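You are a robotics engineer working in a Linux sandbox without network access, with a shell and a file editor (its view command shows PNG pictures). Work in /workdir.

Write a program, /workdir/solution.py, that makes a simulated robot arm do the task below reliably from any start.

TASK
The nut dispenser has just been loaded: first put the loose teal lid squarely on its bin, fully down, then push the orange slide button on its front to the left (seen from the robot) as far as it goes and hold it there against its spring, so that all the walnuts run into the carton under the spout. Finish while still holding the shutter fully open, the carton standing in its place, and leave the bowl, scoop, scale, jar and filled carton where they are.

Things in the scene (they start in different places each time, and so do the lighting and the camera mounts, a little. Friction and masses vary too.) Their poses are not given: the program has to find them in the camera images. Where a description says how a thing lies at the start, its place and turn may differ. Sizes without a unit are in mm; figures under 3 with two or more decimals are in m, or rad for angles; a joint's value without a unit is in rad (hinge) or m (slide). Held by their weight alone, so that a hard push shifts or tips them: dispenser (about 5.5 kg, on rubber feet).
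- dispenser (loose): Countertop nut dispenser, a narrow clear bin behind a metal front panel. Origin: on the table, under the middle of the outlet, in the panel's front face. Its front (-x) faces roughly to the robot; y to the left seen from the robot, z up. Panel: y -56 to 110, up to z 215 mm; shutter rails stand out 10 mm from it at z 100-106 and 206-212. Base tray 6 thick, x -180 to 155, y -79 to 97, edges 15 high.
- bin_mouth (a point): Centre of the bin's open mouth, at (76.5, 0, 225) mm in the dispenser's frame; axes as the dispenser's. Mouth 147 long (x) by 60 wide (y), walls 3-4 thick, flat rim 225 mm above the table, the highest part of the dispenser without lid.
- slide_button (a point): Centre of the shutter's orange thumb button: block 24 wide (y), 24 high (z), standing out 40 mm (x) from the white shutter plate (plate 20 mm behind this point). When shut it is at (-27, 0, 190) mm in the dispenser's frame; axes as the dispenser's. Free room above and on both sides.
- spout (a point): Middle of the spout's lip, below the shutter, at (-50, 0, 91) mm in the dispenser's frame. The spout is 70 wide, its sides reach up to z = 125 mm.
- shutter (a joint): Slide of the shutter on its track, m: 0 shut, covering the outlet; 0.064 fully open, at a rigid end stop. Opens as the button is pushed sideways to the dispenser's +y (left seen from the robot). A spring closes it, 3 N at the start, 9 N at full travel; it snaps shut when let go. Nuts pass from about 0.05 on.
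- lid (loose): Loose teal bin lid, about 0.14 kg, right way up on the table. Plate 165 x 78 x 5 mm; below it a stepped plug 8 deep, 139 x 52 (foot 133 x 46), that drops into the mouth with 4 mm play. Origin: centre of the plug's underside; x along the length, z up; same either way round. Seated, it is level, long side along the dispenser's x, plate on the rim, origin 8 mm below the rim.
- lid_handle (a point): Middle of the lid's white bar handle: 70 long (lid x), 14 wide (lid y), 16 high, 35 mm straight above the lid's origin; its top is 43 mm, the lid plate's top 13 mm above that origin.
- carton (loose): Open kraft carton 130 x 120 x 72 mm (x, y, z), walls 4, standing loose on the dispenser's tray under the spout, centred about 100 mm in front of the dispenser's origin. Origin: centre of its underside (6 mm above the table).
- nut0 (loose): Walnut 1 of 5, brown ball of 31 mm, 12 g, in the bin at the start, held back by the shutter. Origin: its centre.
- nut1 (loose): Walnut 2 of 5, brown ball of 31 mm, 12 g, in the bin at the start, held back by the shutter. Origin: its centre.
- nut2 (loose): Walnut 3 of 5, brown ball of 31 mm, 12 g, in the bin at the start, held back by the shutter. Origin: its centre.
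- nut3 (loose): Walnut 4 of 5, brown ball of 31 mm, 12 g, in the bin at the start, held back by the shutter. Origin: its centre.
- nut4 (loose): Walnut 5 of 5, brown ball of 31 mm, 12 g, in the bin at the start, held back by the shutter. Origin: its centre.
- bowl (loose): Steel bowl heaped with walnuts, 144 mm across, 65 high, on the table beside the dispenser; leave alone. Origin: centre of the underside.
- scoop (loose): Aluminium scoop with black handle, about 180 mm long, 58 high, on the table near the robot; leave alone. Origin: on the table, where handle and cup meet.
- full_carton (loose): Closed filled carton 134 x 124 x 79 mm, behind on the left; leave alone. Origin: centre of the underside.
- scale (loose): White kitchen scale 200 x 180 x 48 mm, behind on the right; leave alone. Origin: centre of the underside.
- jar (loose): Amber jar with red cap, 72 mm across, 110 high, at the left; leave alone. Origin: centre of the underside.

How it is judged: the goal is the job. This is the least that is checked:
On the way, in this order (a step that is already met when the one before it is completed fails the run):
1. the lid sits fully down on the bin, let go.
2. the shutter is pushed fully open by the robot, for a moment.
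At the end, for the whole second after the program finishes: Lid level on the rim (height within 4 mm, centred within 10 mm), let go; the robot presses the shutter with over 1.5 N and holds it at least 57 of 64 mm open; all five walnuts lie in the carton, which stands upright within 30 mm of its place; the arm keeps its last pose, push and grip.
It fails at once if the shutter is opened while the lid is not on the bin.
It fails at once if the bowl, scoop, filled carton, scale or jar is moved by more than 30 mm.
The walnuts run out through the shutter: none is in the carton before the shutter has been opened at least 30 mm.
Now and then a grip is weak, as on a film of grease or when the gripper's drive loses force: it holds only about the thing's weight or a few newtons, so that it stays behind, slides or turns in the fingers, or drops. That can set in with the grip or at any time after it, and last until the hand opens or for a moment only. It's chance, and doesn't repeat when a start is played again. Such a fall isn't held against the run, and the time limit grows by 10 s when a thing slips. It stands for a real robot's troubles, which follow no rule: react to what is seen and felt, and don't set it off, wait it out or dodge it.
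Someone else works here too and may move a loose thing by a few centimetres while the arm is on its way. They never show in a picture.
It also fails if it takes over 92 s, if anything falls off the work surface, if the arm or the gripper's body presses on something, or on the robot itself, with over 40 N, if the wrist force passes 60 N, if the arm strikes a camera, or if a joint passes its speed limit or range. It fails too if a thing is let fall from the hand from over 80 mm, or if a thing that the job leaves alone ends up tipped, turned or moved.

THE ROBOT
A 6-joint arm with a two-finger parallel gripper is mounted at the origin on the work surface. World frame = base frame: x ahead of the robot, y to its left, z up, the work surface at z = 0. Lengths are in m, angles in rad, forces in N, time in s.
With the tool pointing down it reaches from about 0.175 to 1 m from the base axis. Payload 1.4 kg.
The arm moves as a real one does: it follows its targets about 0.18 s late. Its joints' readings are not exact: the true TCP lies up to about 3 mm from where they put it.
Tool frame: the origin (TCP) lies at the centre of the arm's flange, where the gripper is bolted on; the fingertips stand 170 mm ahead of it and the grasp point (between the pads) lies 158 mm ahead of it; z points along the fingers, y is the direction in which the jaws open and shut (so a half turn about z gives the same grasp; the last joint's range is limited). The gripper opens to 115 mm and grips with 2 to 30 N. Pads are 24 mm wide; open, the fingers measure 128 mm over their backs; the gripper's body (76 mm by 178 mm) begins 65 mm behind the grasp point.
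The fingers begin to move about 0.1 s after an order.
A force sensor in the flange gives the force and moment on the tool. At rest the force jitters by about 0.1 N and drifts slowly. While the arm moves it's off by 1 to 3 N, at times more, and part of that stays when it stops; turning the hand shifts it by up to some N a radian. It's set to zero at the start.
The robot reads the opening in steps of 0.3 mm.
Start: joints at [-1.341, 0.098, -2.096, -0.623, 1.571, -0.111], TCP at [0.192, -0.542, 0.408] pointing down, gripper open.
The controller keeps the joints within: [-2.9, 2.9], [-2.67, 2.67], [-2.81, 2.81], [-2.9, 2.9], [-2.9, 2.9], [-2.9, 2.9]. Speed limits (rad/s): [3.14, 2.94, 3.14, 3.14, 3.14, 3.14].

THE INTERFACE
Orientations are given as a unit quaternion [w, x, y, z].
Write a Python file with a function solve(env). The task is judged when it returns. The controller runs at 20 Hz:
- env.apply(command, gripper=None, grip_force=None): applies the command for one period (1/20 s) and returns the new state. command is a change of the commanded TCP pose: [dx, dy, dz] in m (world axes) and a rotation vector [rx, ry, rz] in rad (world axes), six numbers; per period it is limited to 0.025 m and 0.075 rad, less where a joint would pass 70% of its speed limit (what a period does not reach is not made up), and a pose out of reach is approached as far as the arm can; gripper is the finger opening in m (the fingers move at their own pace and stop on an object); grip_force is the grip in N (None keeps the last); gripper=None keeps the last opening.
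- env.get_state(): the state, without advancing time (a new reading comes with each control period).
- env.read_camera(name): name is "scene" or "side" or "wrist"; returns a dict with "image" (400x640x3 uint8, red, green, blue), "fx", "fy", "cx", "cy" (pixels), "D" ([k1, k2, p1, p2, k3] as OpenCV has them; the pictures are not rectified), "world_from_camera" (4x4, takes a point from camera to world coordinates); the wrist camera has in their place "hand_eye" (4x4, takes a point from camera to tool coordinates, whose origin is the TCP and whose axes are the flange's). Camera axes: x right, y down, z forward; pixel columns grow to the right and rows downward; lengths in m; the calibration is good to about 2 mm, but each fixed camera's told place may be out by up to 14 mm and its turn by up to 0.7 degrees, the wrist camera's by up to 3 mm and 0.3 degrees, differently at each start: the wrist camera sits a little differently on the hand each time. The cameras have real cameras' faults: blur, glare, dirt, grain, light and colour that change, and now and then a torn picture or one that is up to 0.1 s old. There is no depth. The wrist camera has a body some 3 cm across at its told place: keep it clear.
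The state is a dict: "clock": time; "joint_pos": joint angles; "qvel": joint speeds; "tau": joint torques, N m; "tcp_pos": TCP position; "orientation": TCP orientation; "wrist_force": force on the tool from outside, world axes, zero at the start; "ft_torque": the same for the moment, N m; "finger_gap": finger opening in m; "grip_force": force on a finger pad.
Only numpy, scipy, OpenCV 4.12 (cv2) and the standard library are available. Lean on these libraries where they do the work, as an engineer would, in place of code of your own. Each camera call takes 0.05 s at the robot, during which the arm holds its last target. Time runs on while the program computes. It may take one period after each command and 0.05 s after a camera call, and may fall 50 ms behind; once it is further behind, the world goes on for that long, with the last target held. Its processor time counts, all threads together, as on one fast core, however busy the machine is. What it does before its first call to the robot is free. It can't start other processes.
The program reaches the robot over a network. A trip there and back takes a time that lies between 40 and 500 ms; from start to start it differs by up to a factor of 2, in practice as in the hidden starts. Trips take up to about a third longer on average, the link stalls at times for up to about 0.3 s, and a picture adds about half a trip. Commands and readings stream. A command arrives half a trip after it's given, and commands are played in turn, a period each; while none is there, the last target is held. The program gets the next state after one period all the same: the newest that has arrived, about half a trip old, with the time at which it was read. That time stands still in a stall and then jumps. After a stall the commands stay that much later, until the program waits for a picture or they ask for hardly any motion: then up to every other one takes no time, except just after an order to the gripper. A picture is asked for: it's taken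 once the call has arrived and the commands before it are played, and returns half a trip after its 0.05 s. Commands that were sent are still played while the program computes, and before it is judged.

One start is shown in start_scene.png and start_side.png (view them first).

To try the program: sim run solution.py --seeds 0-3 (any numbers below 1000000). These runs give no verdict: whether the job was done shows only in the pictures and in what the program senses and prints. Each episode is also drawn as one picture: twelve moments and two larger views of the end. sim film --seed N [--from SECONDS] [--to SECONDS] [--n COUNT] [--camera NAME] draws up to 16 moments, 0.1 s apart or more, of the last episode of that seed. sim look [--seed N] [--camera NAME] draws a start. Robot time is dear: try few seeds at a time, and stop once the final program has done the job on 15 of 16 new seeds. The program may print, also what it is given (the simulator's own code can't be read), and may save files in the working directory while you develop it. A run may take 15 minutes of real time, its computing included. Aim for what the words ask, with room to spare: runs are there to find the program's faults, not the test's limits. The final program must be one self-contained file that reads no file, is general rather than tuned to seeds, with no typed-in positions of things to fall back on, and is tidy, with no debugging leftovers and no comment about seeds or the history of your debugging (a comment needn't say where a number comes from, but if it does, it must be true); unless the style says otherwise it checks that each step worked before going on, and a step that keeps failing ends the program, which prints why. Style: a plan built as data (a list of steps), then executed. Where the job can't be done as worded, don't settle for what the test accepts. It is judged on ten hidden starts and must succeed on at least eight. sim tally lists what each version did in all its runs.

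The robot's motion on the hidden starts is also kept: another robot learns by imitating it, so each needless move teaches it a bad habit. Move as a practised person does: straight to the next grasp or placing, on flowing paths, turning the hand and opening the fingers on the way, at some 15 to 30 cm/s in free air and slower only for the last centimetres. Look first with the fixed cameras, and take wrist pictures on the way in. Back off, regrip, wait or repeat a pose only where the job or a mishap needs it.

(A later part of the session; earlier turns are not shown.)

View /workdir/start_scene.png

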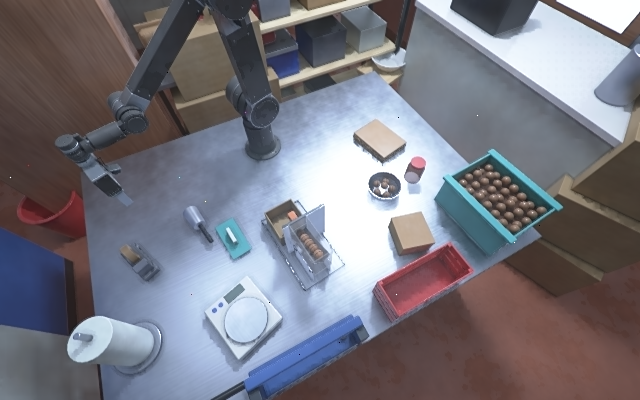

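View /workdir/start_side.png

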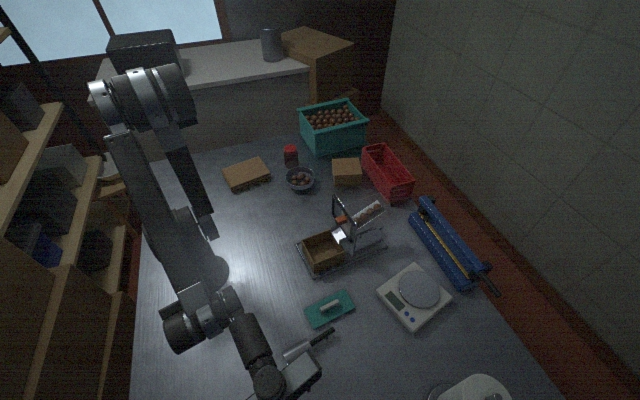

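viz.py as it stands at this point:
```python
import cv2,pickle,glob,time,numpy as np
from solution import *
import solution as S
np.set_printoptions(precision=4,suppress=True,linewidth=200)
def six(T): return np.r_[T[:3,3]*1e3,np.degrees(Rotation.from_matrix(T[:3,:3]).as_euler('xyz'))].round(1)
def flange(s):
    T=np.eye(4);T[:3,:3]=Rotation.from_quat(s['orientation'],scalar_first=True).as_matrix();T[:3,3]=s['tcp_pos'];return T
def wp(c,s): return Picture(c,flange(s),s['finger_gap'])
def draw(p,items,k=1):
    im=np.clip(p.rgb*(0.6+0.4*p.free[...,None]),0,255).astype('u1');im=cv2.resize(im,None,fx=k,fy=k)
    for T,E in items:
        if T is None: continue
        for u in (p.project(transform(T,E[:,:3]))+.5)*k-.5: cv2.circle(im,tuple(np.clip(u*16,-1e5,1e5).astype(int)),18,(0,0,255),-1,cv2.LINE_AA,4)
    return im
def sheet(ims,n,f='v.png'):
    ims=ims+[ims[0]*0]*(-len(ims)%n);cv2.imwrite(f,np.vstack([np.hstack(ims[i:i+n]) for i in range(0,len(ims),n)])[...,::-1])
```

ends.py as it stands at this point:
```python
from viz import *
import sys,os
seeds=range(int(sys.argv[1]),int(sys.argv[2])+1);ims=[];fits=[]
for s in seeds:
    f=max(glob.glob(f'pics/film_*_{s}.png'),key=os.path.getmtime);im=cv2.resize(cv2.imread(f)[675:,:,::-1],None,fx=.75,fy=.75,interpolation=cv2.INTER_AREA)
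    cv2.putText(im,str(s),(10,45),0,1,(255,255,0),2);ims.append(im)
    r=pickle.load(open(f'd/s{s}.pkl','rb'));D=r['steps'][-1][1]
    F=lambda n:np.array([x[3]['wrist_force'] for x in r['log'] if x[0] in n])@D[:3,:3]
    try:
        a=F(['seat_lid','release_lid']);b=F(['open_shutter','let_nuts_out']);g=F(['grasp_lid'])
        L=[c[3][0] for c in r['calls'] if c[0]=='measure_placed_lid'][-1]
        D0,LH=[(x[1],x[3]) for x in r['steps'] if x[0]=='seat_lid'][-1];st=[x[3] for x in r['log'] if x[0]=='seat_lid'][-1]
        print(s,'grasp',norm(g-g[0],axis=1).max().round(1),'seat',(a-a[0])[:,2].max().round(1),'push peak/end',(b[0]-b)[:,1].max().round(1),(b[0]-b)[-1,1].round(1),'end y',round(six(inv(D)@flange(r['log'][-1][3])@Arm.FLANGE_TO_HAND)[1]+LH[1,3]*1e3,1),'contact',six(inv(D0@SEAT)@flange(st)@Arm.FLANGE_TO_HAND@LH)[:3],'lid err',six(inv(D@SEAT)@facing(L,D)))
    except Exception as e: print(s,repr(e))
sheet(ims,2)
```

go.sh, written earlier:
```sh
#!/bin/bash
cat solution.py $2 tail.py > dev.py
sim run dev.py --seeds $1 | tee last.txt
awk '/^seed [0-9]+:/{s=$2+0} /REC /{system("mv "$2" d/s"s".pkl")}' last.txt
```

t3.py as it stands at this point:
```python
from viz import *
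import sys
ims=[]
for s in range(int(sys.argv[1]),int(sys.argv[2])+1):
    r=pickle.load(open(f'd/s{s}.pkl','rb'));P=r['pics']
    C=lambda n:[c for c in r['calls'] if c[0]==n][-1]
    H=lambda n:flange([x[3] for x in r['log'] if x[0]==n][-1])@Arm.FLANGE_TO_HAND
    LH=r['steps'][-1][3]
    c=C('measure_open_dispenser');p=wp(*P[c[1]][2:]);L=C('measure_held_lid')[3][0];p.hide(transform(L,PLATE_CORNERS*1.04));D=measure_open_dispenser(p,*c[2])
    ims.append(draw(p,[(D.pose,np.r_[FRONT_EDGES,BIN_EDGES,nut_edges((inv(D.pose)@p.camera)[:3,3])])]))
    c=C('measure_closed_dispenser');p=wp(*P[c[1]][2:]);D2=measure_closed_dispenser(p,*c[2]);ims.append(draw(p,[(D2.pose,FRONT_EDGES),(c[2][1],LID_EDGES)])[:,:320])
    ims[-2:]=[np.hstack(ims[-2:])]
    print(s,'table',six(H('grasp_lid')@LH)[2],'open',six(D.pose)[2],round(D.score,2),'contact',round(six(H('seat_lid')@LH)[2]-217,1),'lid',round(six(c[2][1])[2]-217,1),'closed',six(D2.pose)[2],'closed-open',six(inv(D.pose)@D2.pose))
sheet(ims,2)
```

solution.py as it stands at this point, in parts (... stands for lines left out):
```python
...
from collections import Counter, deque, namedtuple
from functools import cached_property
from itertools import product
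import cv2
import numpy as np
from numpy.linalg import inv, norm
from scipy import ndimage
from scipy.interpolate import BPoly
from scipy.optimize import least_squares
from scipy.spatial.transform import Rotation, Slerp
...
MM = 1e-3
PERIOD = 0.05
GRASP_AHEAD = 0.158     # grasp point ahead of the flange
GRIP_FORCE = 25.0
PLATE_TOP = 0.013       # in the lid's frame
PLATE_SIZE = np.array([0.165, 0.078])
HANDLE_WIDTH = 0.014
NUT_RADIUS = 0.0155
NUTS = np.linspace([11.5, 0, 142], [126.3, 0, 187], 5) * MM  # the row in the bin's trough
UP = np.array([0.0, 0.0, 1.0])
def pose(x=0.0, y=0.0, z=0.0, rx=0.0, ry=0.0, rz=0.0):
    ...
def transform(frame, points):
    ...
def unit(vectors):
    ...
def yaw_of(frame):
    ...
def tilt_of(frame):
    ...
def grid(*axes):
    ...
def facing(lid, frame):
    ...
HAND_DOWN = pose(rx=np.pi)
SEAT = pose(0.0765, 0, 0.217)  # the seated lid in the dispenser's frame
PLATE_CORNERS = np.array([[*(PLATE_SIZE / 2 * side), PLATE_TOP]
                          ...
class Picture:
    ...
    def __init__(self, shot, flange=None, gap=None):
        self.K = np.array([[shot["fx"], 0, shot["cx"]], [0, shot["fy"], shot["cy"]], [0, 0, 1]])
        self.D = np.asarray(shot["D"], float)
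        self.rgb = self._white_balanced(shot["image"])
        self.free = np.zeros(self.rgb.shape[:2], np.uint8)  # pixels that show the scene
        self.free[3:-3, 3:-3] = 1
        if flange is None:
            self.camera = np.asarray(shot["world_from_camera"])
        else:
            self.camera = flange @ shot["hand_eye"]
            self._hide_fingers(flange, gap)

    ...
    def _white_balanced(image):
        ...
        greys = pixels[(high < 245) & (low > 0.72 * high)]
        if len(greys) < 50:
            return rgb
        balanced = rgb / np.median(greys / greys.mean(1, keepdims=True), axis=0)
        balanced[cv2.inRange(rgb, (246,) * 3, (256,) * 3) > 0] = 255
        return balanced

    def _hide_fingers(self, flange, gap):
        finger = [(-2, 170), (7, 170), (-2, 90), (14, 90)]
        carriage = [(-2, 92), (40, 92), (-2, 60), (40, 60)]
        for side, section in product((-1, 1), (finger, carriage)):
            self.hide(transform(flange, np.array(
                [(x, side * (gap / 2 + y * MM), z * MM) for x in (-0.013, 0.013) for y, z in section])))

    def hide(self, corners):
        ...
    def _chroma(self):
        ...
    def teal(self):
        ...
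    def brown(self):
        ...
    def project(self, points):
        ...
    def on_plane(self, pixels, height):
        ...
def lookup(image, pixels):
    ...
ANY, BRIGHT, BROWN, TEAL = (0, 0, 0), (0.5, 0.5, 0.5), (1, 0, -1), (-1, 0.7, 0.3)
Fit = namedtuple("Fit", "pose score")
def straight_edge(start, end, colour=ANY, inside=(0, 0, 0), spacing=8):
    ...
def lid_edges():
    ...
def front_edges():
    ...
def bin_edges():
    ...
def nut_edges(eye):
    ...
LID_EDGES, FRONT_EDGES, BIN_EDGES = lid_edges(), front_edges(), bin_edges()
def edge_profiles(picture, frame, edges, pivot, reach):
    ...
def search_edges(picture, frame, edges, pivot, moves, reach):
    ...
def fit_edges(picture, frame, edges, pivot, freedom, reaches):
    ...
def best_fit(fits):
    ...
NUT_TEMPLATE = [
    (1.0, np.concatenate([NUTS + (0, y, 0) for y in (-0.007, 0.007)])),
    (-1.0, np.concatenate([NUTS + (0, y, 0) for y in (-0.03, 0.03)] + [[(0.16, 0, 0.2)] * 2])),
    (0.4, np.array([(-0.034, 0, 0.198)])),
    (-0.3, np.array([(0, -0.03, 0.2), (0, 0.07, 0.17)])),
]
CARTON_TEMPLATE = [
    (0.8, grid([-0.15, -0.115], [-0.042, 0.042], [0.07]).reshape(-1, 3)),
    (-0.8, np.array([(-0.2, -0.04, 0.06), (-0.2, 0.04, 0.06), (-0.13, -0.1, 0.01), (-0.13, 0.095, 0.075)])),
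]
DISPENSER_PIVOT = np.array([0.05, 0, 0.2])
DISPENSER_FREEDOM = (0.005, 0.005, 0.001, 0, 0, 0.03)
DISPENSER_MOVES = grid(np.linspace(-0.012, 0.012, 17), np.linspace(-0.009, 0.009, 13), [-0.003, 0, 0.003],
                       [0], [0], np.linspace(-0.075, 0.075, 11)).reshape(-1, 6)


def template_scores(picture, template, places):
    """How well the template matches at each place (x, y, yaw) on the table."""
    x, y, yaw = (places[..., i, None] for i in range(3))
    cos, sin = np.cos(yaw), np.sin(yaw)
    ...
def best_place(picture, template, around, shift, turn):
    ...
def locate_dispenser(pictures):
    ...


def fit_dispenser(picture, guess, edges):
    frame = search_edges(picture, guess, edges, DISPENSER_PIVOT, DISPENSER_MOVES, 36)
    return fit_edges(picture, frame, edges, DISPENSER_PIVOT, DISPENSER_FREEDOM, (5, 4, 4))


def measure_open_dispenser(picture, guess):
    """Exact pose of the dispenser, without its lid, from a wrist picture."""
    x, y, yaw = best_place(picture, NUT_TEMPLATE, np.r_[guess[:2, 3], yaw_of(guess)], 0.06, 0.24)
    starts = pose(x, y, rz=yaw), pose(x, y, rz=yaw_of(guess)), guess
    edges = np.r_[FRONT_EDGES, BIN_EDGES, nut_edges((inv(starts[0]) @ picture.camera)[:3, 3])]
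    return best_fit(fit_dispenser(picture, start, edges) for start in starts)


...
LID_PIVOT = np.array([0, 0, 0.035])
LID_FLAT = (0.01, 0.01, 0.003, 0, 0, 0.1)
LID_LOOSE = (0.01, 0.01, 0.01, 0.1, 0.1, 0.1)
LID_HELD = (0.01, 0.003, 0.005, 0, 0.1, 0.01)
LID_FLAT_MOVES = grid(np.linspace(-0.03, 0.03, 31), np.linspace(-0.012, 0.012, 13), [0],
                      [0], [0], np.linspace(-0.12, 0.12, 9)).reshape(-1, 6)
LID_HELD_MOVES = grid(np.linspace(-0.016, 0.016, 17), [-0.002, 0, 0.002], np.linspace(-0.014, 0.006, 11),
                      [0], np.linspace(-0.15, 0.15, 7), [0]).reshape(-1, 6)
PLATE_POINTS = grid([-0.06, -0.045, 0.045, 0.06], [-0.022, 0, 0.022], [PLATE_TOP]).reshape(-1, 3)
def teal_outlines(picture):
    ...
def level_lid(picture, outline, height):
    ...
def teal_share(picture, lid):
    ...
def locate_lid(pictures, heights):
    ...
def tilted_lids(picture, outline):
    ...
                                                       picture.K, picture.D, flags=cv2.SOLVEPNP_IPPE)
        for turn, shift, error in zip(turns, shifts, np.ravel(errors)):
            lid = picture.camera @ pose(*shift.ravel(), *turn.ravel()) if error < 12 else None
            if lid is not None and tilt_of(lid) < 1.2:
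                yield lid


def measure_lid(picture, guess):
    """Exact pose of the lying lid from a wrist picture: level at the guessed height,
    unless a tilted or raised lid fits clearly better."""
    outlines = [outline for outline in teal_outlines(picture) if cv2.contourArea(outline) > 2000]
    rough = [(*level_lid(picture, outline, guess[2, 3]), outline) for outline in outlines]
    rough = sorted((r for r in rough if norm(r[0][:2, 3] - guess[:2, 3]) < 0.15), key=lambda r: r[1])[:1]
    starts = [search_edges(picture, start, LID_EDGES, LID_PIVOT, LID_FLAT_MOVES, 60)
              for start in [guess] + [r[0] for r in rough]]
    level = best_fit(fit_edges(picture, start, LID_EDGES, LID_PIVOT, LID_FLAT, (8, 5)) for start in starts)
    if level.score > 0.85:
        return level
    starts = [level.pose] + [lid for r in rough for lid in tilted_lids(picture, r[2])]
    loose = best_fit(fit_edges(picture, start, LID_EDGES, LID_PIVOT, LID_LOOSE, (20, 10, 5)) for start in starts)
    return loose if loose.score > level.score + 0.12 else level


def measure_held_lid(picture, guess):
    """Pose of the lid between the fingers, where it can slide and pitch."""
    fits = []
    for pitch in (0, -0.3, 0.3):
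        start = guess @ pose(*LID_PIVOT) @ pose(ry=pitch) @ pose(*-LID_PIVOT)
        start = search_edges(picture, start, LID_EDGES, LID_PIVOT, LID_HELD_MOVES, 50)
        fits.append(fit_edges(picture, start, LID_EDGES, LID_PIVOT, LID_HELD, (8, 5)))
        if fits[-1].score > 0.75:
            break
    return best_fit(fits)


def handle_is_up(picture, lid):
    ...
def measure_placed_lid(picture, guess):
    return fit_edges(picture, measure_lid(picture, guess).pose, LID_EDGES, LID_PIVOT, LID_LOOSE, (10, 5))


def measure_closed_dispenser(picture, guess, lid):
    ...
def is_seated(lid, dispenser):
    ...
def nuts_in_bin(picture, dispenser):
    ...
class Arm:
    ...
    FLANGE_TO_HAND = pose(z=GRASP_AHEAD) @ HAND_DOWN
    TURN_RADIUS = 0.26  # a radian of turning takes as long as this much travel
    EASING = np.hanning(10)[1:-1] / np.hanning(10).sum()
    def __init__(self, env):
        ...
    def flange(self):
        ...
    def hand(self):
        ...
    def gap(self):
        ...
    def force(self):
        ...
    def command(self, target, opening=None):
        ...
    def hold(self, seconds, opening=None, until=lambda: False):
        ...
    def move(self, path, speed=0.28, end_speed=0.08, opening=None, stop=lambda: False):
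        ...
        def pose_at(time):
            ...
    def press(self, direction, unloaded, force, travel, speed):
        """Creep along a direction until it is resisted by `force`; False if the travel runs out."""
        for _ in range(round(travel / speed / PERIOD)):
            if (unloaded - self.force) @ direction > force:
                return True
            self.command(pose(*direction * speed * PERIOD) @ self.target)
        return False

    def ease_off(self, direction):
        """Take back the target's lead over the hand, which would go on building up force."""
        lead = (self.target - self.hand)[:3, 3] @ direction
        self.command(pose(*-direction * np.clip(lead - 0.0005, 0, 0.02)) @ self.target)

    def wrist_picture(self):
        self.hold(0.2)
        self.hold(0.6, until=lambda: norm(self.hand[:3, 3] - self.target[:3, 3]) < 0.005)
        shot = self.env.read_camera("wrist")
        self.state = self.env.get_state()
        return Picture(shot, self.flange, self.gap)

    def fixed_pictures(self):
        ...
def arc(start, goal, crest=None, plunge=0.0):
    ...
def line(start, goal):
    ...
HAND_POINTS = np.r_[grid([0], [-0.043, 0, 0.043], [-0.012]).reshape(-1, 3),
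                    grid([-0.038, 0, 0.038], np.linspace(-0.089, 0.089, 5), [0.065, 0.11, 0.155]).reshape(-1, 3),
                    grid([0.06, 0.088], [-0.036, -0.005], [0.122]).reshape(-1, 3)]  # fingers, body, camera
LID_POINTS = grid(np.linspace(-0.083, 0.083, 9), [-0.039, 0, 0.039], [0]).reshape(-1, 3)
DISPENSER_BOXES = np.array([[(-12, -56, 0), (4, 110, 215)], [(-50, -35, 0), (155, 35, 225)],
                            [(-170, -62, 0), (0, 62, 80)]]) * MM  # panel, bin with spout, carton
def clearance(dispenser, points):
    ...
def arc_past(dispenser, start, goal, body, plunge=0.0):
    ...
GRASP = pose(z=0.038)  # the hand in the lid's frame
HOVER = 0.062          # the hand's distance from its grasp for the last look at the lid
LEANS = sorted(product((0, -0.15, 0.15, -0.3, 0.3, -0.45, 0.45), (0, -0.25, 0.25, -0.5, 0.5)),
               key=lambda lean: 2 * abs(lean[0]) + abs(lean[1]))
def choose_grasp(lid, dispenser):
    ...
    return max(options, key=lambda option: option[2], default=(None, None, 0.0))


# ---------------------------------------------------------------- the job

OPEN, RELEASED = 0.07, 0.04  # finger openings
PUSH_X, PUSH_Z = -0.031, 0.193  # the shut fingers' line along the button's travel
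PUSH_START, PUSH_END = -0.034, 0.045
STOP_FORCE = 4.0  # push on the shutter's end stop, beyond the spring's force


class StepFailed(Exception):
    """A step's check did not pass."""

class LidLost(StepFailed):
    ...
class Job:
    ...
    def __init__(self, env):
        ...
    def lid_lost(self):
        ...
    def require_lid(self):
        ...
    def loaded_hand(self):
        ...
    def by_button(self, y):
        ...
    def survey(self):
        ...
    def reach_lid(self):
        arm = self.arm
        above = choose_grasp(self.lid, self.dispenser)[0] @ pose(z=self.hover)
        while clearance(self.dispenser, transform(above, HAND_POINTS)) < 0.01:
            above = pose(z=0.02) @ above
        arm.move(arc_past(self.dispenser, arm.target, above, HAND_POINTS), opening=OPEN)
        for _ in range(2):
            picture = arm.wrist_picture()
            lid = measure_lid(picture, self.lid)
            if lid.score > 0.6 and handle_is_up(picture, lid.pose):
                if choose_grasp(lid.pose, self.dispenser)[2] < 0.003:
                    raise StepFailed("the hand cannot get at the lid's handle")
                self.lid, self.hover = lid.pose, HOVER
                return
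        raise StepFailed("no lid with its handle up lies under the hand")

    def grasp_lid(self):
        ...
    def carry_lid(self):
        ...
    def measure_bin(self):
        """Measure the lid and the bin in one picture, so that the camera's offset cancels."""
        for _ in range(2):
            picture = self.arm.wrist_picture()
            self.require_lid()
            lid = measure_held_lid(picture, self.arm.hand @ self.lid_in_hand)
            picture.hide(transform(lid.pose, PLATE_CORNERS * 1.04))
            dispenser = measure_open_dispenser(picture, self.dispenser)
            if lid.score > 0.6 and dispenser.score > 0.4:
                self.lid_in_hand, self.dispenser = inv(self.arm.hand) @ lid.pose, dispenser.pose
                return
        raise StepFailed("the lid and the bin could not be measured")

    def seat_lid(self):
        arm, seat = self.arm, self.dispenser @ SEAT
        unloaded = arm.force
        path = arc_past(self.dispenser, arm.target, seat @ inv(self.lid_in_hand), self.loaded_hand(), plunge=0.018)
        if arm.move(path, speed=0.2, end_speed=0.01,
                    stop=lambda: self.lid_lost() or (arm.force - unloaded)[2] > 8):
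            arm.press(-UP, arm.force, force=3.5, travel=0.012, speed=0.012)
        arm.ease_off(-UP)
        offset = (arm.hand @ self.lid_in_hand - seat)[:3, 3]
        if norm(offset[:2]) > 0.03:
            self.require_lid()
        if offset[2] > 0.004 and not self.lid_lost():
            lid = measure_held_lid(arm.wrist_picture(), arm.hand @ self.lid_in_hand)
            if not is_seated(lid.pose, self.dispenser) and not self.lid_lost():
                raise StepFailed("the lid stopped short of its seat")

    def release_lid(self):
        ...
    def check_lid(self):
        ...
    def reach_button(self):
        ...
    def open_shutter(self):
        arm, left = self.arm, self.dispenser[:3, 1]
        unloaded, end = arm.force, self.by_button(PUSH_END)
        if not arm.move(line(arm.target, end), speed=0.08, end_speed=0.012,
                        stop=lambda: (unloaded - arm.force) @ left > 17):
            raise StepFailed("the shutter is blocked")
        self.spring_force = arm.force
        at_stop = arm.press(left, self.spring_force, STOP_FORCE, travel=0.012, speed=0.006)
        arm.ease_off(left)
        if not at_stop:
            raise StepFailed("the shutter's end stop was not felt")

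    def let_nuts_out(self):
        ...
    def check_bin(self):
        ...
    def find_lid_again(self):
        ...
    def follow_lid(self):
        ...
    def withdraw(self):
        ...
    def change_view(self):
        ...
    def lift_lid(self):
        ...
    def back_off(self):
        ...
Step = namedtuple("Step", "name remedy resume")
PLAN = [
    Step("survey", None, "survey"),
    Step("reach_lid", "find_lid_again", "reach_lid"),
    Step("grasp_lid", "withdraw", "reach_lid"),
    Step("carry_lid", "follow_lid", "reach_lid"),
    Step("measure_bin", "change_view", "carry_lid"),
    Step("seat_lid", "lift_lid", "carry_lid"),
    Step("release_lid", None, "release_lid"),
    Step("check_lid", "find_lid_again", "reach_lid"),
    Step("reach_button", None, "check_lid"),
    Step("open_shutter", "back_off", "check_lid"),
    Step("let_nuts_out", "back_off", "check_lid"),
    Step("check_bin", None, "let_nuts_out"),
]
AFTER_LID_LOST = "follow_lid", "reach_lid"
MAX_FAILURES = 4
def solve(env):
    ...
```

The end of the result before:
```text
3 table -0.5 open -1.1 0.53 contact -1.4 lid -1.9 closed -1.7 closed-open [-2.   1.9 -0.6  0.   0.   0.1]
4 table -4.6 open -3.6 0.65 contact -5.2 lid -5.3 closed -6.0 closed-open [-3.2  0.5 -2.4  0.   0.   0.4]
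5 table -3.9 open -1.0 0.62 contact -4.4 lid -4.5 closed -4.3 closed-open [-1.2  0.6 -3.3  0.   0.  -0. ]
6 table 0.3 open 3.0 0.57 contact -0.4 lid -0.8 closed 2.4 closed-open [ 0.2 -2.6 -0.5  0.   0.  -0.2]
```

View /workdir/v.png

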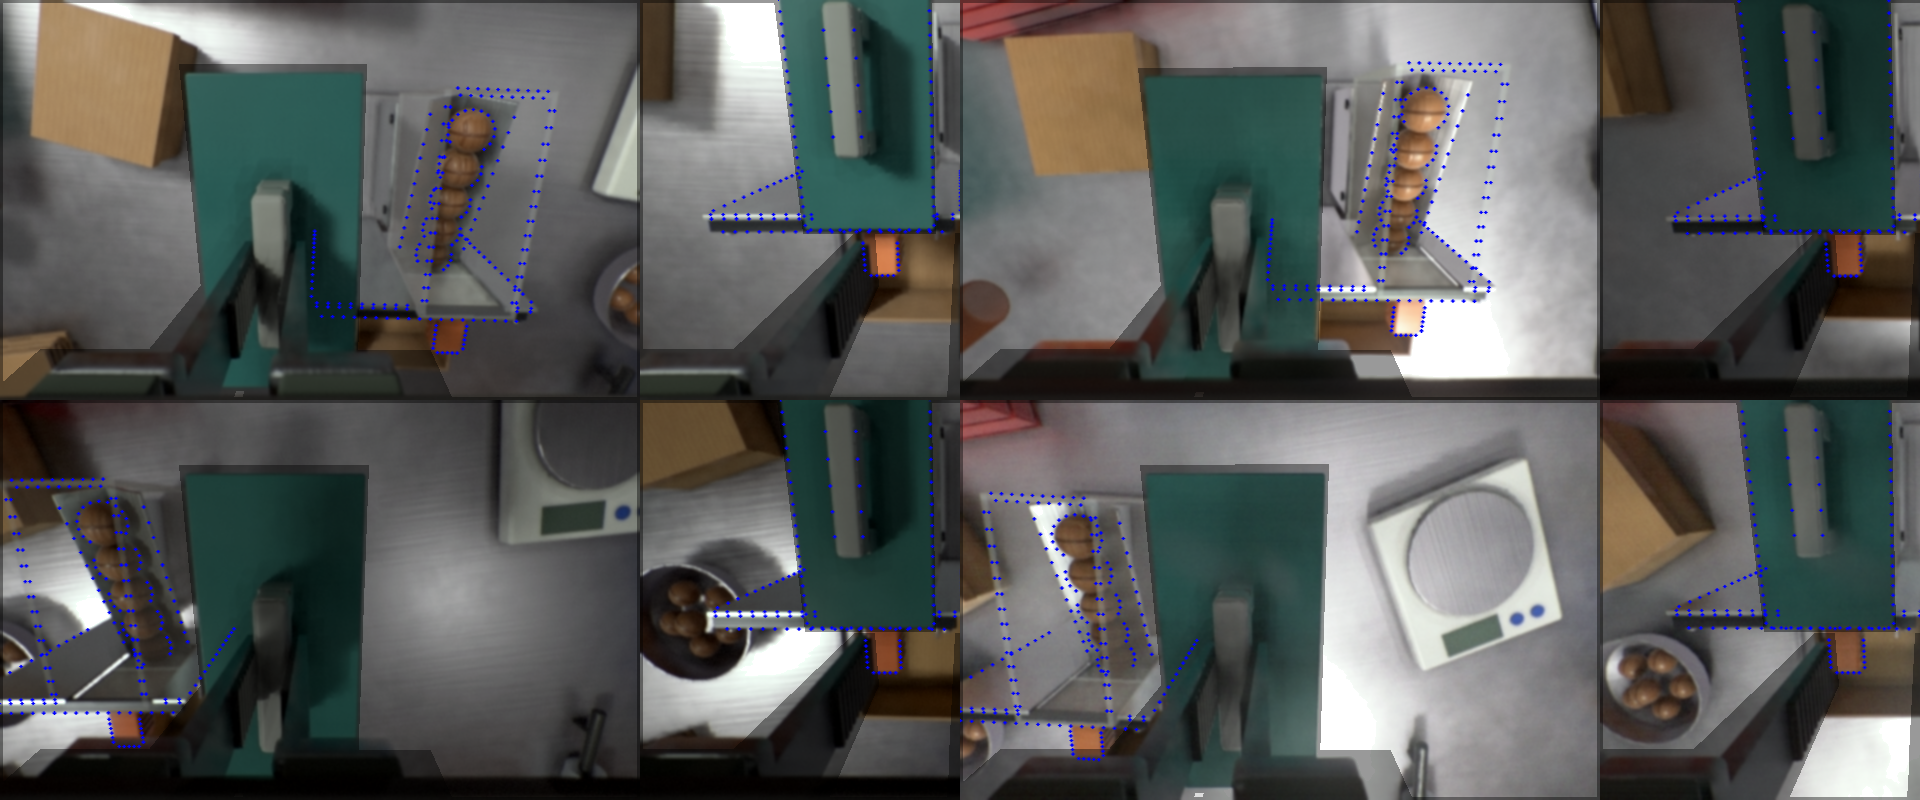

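```bash
cd /workdir; cat > ed.py <<'E'
s=open('solution.py').read()
def rep(a,b):
    global s
    assert s.count(a)==1,(s.count(a),a)
    s=s.replace(a,b);open('solution.py','w').write(s)
E
python3 - <<'E'
from ed import rep
rep("(0.005, 0.005, 0.001, 0, 0, 0.03)","(0.005, 0.005, 0, 0, 0, 0.03)")
rep('''grid(np.linspace(-0.012, 0.012, 17), np.linspace(-0.009, 0.009, 13), [-0.003, 0, 0.003],
                       [0], [0], np.linspace(-0.075, 0.075, 11))''','''grid(np.linspace(-0.015, 0.015, 25), np.linspace(-0.01, 0.01, 17), [0],
                       [0], [0], np.linspace(-0.1, 0.1, 17))''')
rep("DISPENSER_MOVES, 36)","DISPENSER_MOVES, 42)")
rep("starts = pose(x, y, rz=yaw), pose(x, y, rz=yaw_of(guess)), guess","starts = [pose(x, y, guess[2, 3], rz=turn) for turn in (yaw, yaw_of(guess))] + [guess]")
rep('''        self.hold(0.2)
        self.hold(0.6, until=lambda: norm(self.hand[:3, 3] - self.target[:3, 3]) < 0.005)
''','''        """A picture taken once the arm has caught up, so that its pose is known."""
        self.hold(0.8, until=lambda: norm((self.hand - self.target)[:3, 3]) < 0.005
                  and np.abs(self.state["qvel"]).max() < 0.04)
''')
rep('''def ease_off(self, direction):
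        """Take back the target's lead over the hand, which would go on building up force."""''','''def ease_off(self, direction, keep=0.0005):
        """Cut the target's lead over the hand, which would go on building up force, down to `keep`."""''')
rep("lead - 0.0005","lead - keep")
rep("force=3.5, travel=0.012, speed=0.012","force=2.5, travel=0.009, speed=0.008")
rep("self.spring_force, STOP_FORCE, travel=0.012, speed=0.006)\n        arm.ease_off(left)","self.spring_force, force=2.8, travel=0.01, speed=0.004)\n        arm.ease_off(left, keep=0.0015)")
rep("PUSH_END = -0.034, 0.045","PUSH_END = -0.034, 0.0455")
rep('''                self.lid, self.hover = lid.pose, HOVER
''','''                self.lid, self.hover = lid.pose, HOVER
                if self.lid_in_hand is None:  # the untouched lid shows how high this camera sees the table
                    self.dispenser[2, 3] = np.clip(self.lid[2, 3], -0.007, 0.007)
''')
rep('''for y, z in section])))
''','''for y, z in section])))
        self.hide(transform(flange, grid([0, 0.021], [-0.089, 0.089], [0.072]).reshape(-1, 3)))
''')
rep("self._hide_fingers(flange, gap)","self._hide_gripper(flange, gap)");rep("def _hide_fingers","def _hide_gripper")
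E
cat > t4.py <<'E'
from viz import *
import sys
rng=np.random.default_rng(0);RES={}
for s in range(int(sys.argv[1]),int(sys.argv[2])+1):
    r=pickle.load(open(f'd/s{s}.pkl','rb'));P=r['pics']
    C=lambda n:[c for c in r['calls'] if c[0]==n][0]
    c=C('measure_open_dispenser');p=wp(*P[c[1]][2:]);L=C('measure_held_lid')[3][0];p.hide(transform(L,PLATE_CORNERS*1.04));g=c[2][0].copy();g[2,3]=C('measure_lid')[3][0][2,3]
    D=measure_open_dispenser(p,g);out=[]
    for k in range(10):
        f=measure_open_dispenser(p,D.pose@pose(*rng.uniform(-.045,.045,2),rz=rng.uniform(-.15,.15)));out.append(f"{norm(six(inv(D.pose@SEAT)@f.pose@SEAT)[:2]):.1f}/{f.score:.2f}")
    print(s,round(D.score,2),six(inv(c[3][0]@SEAT)@D.pose@SEAT),*out)
    E=np.r_[FRONT_EDGES,BIN_EDGES];cut=[0]+[i for i in range(1,len(E)) if norm(np.cross(E[i,:3]-E[i-1,:3],E[i,3:6]))>1e-5]+[len(E)]
    N=nut_edges((inv(D.pose)@p.camera)[:3,3]);top=N[N[:,6]<-.8]
    for e in [E[a:b] for a,b in zip(cut,cut[1:])]+[top,N[N[:,7]>.7],N[N[:,7]<-.7]]:
        q=edge_profiles(p,D.pose,np.repeat(e,6,0),DISPENSER_PIVOT,4);key=str((e[0,:3]*1e3).round())+str(e[0,3:6].round(1)) if e[0,9]!=1 else 'nut'+str(e[:,6:8].mean(0).round())
        v=np.nan
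        if q:
            m=q[0].mean(0);i=m[1:-1].argmax()+1;o=i-4+np.clip((m[i+1]-m[i-1])/(2*(2*m[i]-m[i-1]-m[i+1])+1e-9),-1,1);J=q[1].mean(0)[:2];v=1e3*o/J[abs(J).argmax()]
        RES.setdefault(key,[]).append(v)
if len(sys.argv)>3:
    for k,v in RES.items(): print(k.ljust(40),np.round(v,1))
E
OMP_NUM_THREADS=1 python3 t4.py 1 6 v
```

```text
1 0.62 [-0.4 -0.4 -1.5 -0.5  0.   0. ] 0.0/0.61 0.0/0.62 0.0/0.62 0.0/0.62 0.0/0.61 0.0/0.62 0.0/0.62 0.0/0.62 0.0/0.62 0.0/0.62
2 0.57 [ 0.   0.5 -0.8 -0.   0.6 -0. ] 0.3/0.61 0.0/0.57 0.0/0.59 0.0/0.57 0.0/0.57 0.0/0.57 0.0/0.57 0.0/0.57 0.0/0.57 0.0/0.57
3 0.53 [ 0.4  0.6  1.4  0.   0.  -0.1] 0.2/0.53 0.2/0.52 0.0/0.53 0.2/0.52 0.0/0.53 0.2/0.52 0.0/0.53 0.1/0.54 0.1/0.52 0.0/0.53
4 0.67 [-0.  -0.1 -0.4  0.   0.  -0. ] 0.2/0.65 0.1/0.64 0.1/0.66 0.1/0.64 0.1/0.64 0.1/0.66 0.1/0.66 0.1/0.67 0.1/0.67 0.0/0.67
5 0.52 [-0.1  1.5 -3.4  0.   0.   0.3] 0.0/0.51 0.0/0.51 0.0/0.52 0.0/0.51 0.0/0.51 0.0/0.52 0.0/0.52 0.0/0.52 0.0/0.52 0.0/0.52
6 0.47 [-0.3  1.9 -3.   0.   0.   0.4] 0.3/0.50 0.0/0.47 0.0/0.47 0.0/0.47 0.0/0.47 0.0/0.47 0.0/0.47 0.0/0.47 0.0/0.47 0.0/0.47
[-10. -44. 212.][0. 1. 0.]               [-0.5  0.2  1.2  0.4 -1.6  0.6]
[-47.  -8. 202.][0. 1. 0.]               [-0.2  nan  1.2  1.   1.9  nan]
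[  3. -51. 215.][0. 1. 0.]               [-0.3  nan -2.7  0.2 -2.3  nan]
[  0. -51. 215.][0. 1. 0.]               [-0.7  nan  0.3  3.  -2.7  nan]
[  3. -56.  66.][0. 0. 1.]               [ 0.9  nan -0.3 -0.1 -2.5  nan]
[  3. 106. 215.][ 0. -1.  0.]            [-1.  -0.1 -1.6 -0.6 -1.5 -1.3]
[  0. 106. 215.][ 0. -1.  0.]            [-1.2 -0.5 -0.7 -2.1  1.5 -1.9]
[  3. 110.  66.][0. 0. 1.]               [ nan  0.4  nan  nan -0.2  0.6]
[-43. -12. 202.][1. 0. 0.]               [ 2.2  nan  1.4  0.7  3.3 -0.1]
[-43.  12. 202.][1. 0. 0.]               [-0.1 -1.1 -2.1 -3.1  0.2 -0.3]
[150. -25. 225.][0. 1. 0.]               [ 0.5  0.5 -1.  -0.3  0.2  0.4]
[154. -27. 225.][0. 1. 0.]               [ 0.5 -0.5 -2.2 -0.   0.2 -0. ]
[ 13. -30. 225.][1. 0. 0.]               [-0.3  0.3  0.1 -0.3  0.8 -0.4]
[ 13. -33. 225.][1. 0. 0.]               [-1.2 -0.6 -0.7 -0.7 -0.3 -1.7]
[ 16. -30. 135.][0.9 0.  0.4]            [ 0.4  nan  0.8 -0.3 -0.7  0.3]
[ 13.  30. 225.][1. 0. 0.]               [ 0.   1.2 -0.1 -0.2  2.1  0.6]
[ 13.  33. 225.][1. 0. 0.]               [-0.5  2.1  0.4  0.8  2.7  1.6]
[ 16.  30. 135.][0.9 0.  0.4]            [ 0.   0.2 -0.1  1.8  1.1  0.4]
nut[-1. -0.]                             [-1.2  1.1 -1.1 -0.7 -1.1]
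nut[0. 1.]                               [ 3.4  3.4  2.8 -0.1 -1. ]
nut[ 0. -1.]                             [-0.2 -1.9  0.6 -0.1 -1.  -3.3]
nut[-0.  1.]                             [-0.1]
nut[-1.  0.]                             [-0.4]
```

```bash
cd /workdir; sed -i 's/dispenser.score > 0.4:/dispenser.score > 0.35:/' solution.py; ./go.sh 7-14 | grep -v -e drawn -e REC -e printed; python3 ends.py 7 14
```

View /workdir/v.png

```text
seed 7: ran (20.63 s, 0.34 s of it while the program computed)
  peaks (forces smoothed over 0.04 s; joint_speed as a share of its limit): {'wrist_N': 20.17, 'joint_speed': 0.24}
    0.0 survey
         locate_dispenser [512.3 162.3   0.    0.    0.   -9.5] 1.13
         locate_lid [ 447.7 -341.3    0.     0.     0.   170.1] 1.91
    0.79 reach_lid
         measure_lid [ 450.3 -339.    -2.1    0.     0.   171.4] 0.97
    3.58 grasp_lid
    5.48 carry_lid
    7.88 measure_bin
         measure_held_lid [560.1  23.1 265.5  -0.    0.2  -9.4] 1.0
         measure_open_dispenser [516.2 157.5  -2.1   0.    0.   -7.8] 0.6
    8.71 seat_lid
    11.03 release_lid
    11.63 check_lid
         measure_lid [593.7 148.1 214.5   0.    0.   -7.9] 1.0
         measure_placed_lid [593.7 148.1 214.4   0.1   0.   -7.9] 1.0
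         measure_closed_dispenser [515.9 156.2  -2.1   0.    0.   -8.1] 1.0
    13.55 reach_button
    14.69 open_shutter
    17.25 let_nuts_out
         nuts_in_bin False
    Done: the lid is seated, the shutter is held open and the bin is empty.
seed 8: ran (19.36 s, 0.21 s of it while the program computed)
  peaks (forces smoothed over 0.04 s; joint_speed as a share of its limit): {'wrist_N': 17.28, 'joint_speed': 0.24}; upsets: ['lid was moved 16 mm at 1.9 s']
    0.0 survey
         locate_dispenser [508.3 156.    0.    0.    0.    8.6] 1.12
         locate_lid [ 404.7 -408.7    0.     0.     0.   156.3] 1.64
    0.56 reach_lid
         measure_lid [ 414.5 -370.9   -2.6    0.     0.   156.8] 0.94
    2.83 grasp_lid
    4.78 carry_lid
    7.38 measure_bin
         measure_held_lid [596.7  38.4 265.2  -0.    0.2   8.3] 0.98
         measure_open_dispenser [492.7 175.6  -2.6   0.    0.   10. ] 0.5
    7.96 seat_lid
    10.31 release_lid
    10.67 check_lid
         measure_lid [570.3 189.8 215.    0.    0.   10.1] 0.95
         measure_placed_lid [570.4 189.7 215.1  -0.1   0.1  10.1] 0.95
         measure_closed_dispenser [492.8 174.2  -2.6   0.    0.    9.6] 0.93
    12.37 reach_button
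    13.53 open_shutter
    16.02 let_nuts_out
         nuts_in_bin False
    Done: the lid is seated, the shutter is held open and the bin is empty.
seed 9: ran (21.19 s, 0.29 s of it while the program computed)
  peaks (forces smoothed over 0.04 s; joint_speed as a share of its limit): {'wrist_N': 17.29, 'joint_speed': 0.29}; upsets: ['lid was moved 22 mm at 4.2 s']
    0.0 survey
         locate_dispenser [532.3  25.7   0.    0.    0.    8.4] 1.11
         locate_lid [397.8 391.4   0.    0.    0.   18.3] 1.74
    0.59 reach_lid
         measure_lid [386.5 381.4  -1.7   0.    0.   19.3] 1.0
    5.22 grasp_lid
    7.03 carry_lid
    9.17 measure_bin
         measure_held_lid [581.7 163.9 265.4  -0.    0.2   8.5] 1.0
         measure_open_dispenser [539.4  18.4  -1.7   0.    0.    9.1] 0.56
    9.82 seat_lid
    12.22 release_lid
    12.56 check_lid
         measure_lid [616.4  31.4 214.8   0.    0.    9.1] 0.97
         measure_placed_lid [616.3  31.5 214.8   0.2  -0.6   9. ] 0.97
         measure_closed_dispenser [537.2  19.9  -1.7   0.    0.    9.5] 0.92
    14.15 reach_button
    15.35 open_shutter
    17.95 let_nuts_out
         nuts_in_bin False
    Done: the lid is seated, the shutter is held open and the bin is empty.
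seed 10: ran (21.04 s, 0.17 s of it while the program computed)
  peaks (forces smoothed over 0.04 s; joint_speed as a share of its limit): {'wrist_N': 16.37, 'joint_speed': 0.27}
    0.0 survey
         locate_dispenser [573.3  47.3   0.    0.    0.  -10.1] 0.96
         locate_lid [437.9 318.4   0.    0.    0.  171.2] 1.74
    0.59 reach_lid
         measure_lid [432.9 309.   -4.4   0.    0.  172.2] 1.0
    5.13 grasp_lid
    7.03 carry_lid
    9.2 measure_bin
         measure_held_lid [665.  165.5 263.8   0.    0.1 -10. ] 1.0
         measure_open_dispenser [566.8  36.   -4.4   0.    0.  -10.9] 0.59
    9.82 seat_lid
    12.22 release_lid
    12.56 check_lid
         measure_lid [643.4  22.5 212.9   0.    0.  -11. ] 1.0
         measure_placed_lid [643.3  22.6 212.6   0.4  -0.1 -11. ] 1.0
         measure_closed_dispenser [564.2  38.8  -4.4   0.    0.  -10.6] 0.98
    14.27 reach_button
    15.46 open_shutter
    17.76 let_nuts_out
         nuts_in_bin False
    Done: the lid is seated, the shutter is held open and the bin is empty.
seed 11: ran (20.82 s, 0.3 s of it while the program computed)
  peaks (forces smoothed over 0.04 s; joint_speed as a share of its limit): {'wrist_N': 15.79, 'joint_speed': 0.31}
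    0.0 survey
         locate_dispenser [532. -92.   0.   0.   0. -16.] 1.16
         locate_lid [401.9 200.2   0.    0.    0.  170. ] 1.98
    0.63 reach_lid
         measure_lid [396.6 214.5  -3.9   0.    0.  170.4] 0.95
    4.68 grasp_lid
    6.58 carry_lid
    8.82 measure_bin
         measure_held_lid [635.3  12.9 264.8   0.    0.4 -16. ] 1.0
         measure_open_dispenser [525.8 -88.4  -3.9   0.    0.  -14.6] 0.55
    9.53 seat_lid
    11.88 release_lid
    12.23 check_lid
         measure_lid [ 601.5 -107.5  213.     0.     0.   -14.7] 0.98
         measure_placed_lid [ 601.5 -107.6  213.1   -0.1    0.1  -14.7] 0.98
         measure_closed_dispenser [524.5 -87.4  -3.9   0.    0.  -14.7] 0.89
    13.88 reach_button
    15.03 open_shutter
    17.53 let_nuts_out
         nuts_in_bin False
    Done: the lid is seated, the shutter is held open and the bin is empty.
seed 12: ran (19.53 s, 0.39 s of it while the program computed)
  peaks (forces smoothed over 0.04 s; joint_speed as a share of its limit): {'wrist_N': 17.16, 'joint_speed': 0.25}
    0.0 survey
         locate_dispenser [592.3  64.7   0.    0.    0.   -9.5] 1.24
         locate_lid [ 385.9 -353.4    0.     0.     0.    13.4] 1.88
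    0.69 reach_lid
         measure_lid [ 388.8 -350.5   -0.5    0.     0.    13.2] 0.95
    3.58 grasp_lid
    5.32 carry_lid
    7.67 measure_bin
         measure_held_lid [639.1 -75.3 266.9  -0.    0.1  -9.6] 0.98
         measure_open_dispenser [586.5  70.9  -0.5   0.    0.   -9.6] 0.51
    8.38 seat_lid
    10.73 release_lid
    11.07 check_lid
         measure_lid [663.7  58.6 216.5   0.    0.   -9.7] 0.92
         measure_placed_lid [663.7  58.8 216.2   0.3   0.3  -9.6] 0.92
         measure_closed_dispenser [586.5  69.6  -0.5   0.    0.   -9.7] 0.85
    12.68 reach_button
    13.82 open_shutter
    16.27 let_nuts_out
         nuts_in_bin False
    Done: the lid is seated, the shutter is held open and the bin is empty.
seed 13: ran (19.3 s, 0.23 s of it while the program computed)
  peaks (forces smoothed over 0.04 s; joint_speed as a share of its limit): {'wrist_N': 16.81, 'joint_speed': 0.26}; upsets: ['lid was moved 32 mm at 1.6 s']
    0.0 survey
         locate_dispenser [531.7 -54.3   0.    0.    0.   -8.2] 1.07
         locate_lid [ 347.7 -373.5    0.     0.     0.   170.8] 1.95
    0.62 reach_lid
         measure_lid [ 335.4 -391.7   -1.8    0.     0.   170.7] 1.0
    3.08 grasp_lid
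    4.97 carry_lid
    7.17 measure_bin
         measure_held_lid [ 581.8 -194.6  265.9   -0.     0.1   -8.3] 1.0
         measure_open_dispenser [531.6 -52.3  -1.8   0.    0.   -7.3] 0.56
    7.92 seat_lid
    10.28 release_lid
    10.62 check_lid
         measure_lid [609.6 -61.6 215.1   0.    0.   -7.3] 0.98
         measure_placed_lid [609.6 -61.5 215.2   0.1  -0.3  -7.4] 0.98
         measure_closed_dispenser [532.  -53.2  -1.8   0.    0.   -7.1] 0.92
    12.27 reach_button
    13.43 open_shutter
    16.02 let_nuts_out
         nuts_in_bin False
    Done: the lid is seated, the shutter is held open and the bin is empty.
seed 14: ran (30.47 s, 0.43 s of it while the program computed)
  peaks (forces smoothed over 0.04 s; joint_speed as a share of its limit): {'wrist_N': 16.09, 'joint_speed': 0.29}
    0.0 survey
         locate_dispenser [570.7  -2.3   0.    0.    0.   12.2] 1.07
         locate_lid [397.9 325.9   0.    0.    0.   23.3] 1.9
    0.54 reach_lid
         measure_lid [392.8 313.1  -1.5   0.    0.   22.8] 0.97
    4.86 grasp_lid
    6.67 carry_lid
    8.77 measure_bin
         measure_held_lid [610.2 139.3 265.7  -0.    0.1  12.3] 0.98
         measure_open_dispenser [566.9  -4.7  -1.5   0.    0.   12. ] 0.64
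    9.23 seat_lid
    11.59 release_lid
    11.89 check_lid
         measure_lid [643.6  12.1 215.7   0.    0.   12. ] 0.95
         measure_placed_lid [643.7  12.2 215.7   0.    0.1  12. ] 0.95
         measure_closed_dispenser [567.7 -15.   -1.5   0.    0.   12.1] 0.57
         measure_lid [643.5  12.  215.6   0.    0.   11.9] 0.95
         measure_placed_lid [643.5  12.  215.5   0.    0.1  12. ] 0.95
         measure_closed_dispenser [567.6 -15.1  -1.5   0.    0.   12. ] 0.57
    check_lid: the lid is not fully down on the bin
    13.62 find_lid_again
         locate_lid [633.   30.3 180.    0.    0.   11.7] 2.05
    14.43 reach_lid
         measure_lid [644.4  11.9 214.6   0.5   0.6  12. ] 1.0
    15.8 grasp_lid
    17.64 carry_lid
    18.8 measure_bin
         measure_held_lid [610.3 125.5 266.   -0.   -0.4  12. ] 0.98
         measure_open_dispenser [566.6  -4.1  -1.5   0.    0.   12. ] 0.56
    19.28 seat_lid
    21.53 release_lid
    21.82 check_lid
         measure_lid [641.8  12.5 215.6   0.    0.   12.1] 0.95
         measure_placed_lid [641.8  12.6 215.5   0.1   0.2  12.1] 0.95
         measure_closed_dispenser [567.6 -14.8  -1.5   0.    0.   12.1] 0.57
         measure_lid [641.9  12.5 215.9   0.    0.   12. ] 0.95
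         measure_placed_lid [641.9  12.5 215.8   0.1   0.2  12.1] 0.95
         measure_closed_dispenser [565.2  -3.9  -1.5   0.    0.   12. ] 0.84
    23.63 reach_button
    24.79 open_shutter
    27.29 let_nuts_out
         nuts_in_bin False
    Done: the lid is seated, the shutter is held open and the bin is empty.
8 run
7 grasp 2.4 seat 12.0 push peak/end 18.5 11.6 end y 45.1 contact [1.7 0.  0.5] lid err [ 1.6  2.9 -0.5  0.1  0.   0.2]
8 grasp 4.7 seat 11.2 push peak/end 17.6 12.3 end y 44.7 contact [ 1.6 -0.1  0.3] lid err [ 2.5  2.5  0.7 -0.1  0.1  0.5]
9 grasp 3.5 seat 13.9 push peak/end 17.4 11.1 end y 44.8 contact [ 1.9 -0.3 -0.3] lid err [ 3.4 -1.7 -0.5  0.2 -0.6 -0.5]
10 grasp 3.8 seat 14.4 push peak/end 16.4 12.4 end y 44.2 contact [1.6 0.  0.2] lid err [ 4.2 -1.3  0.   0.4 -0.1 -0.4]
11 grasp 2.9 seat 3.5 push peak/end 16.1 11.8 end y 44.9 contact [ 2.5 -0.1 -0.5] lid err [ 3.1  0.   0.1 -0.1  0.1  0. ]
12 grasp 3.5 seat 10.4 push peak/end 16.3 12.4 end y 44.5 contact [ 1.5 -0.1 -0.2] lid err [ 1.4  2.4 -0.4  0.3  0.3  0.1]
13 grasp 1.7 seat 12.3 push peak/end 16.9 10.8 end y 45.0 contact [ 1.6 -0.2  0.2] lid err [ 1.5  1.4 -0.1  0.1 -0.3 -0.2]
14 grasp 3.2 seat 11.2 push peak/end 15.9 12.2 end y 44.8 contact [ 0.1 -0.3 -0.2] lid err [2.  0.1 0.2 0.1 0.2 0.1]
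```

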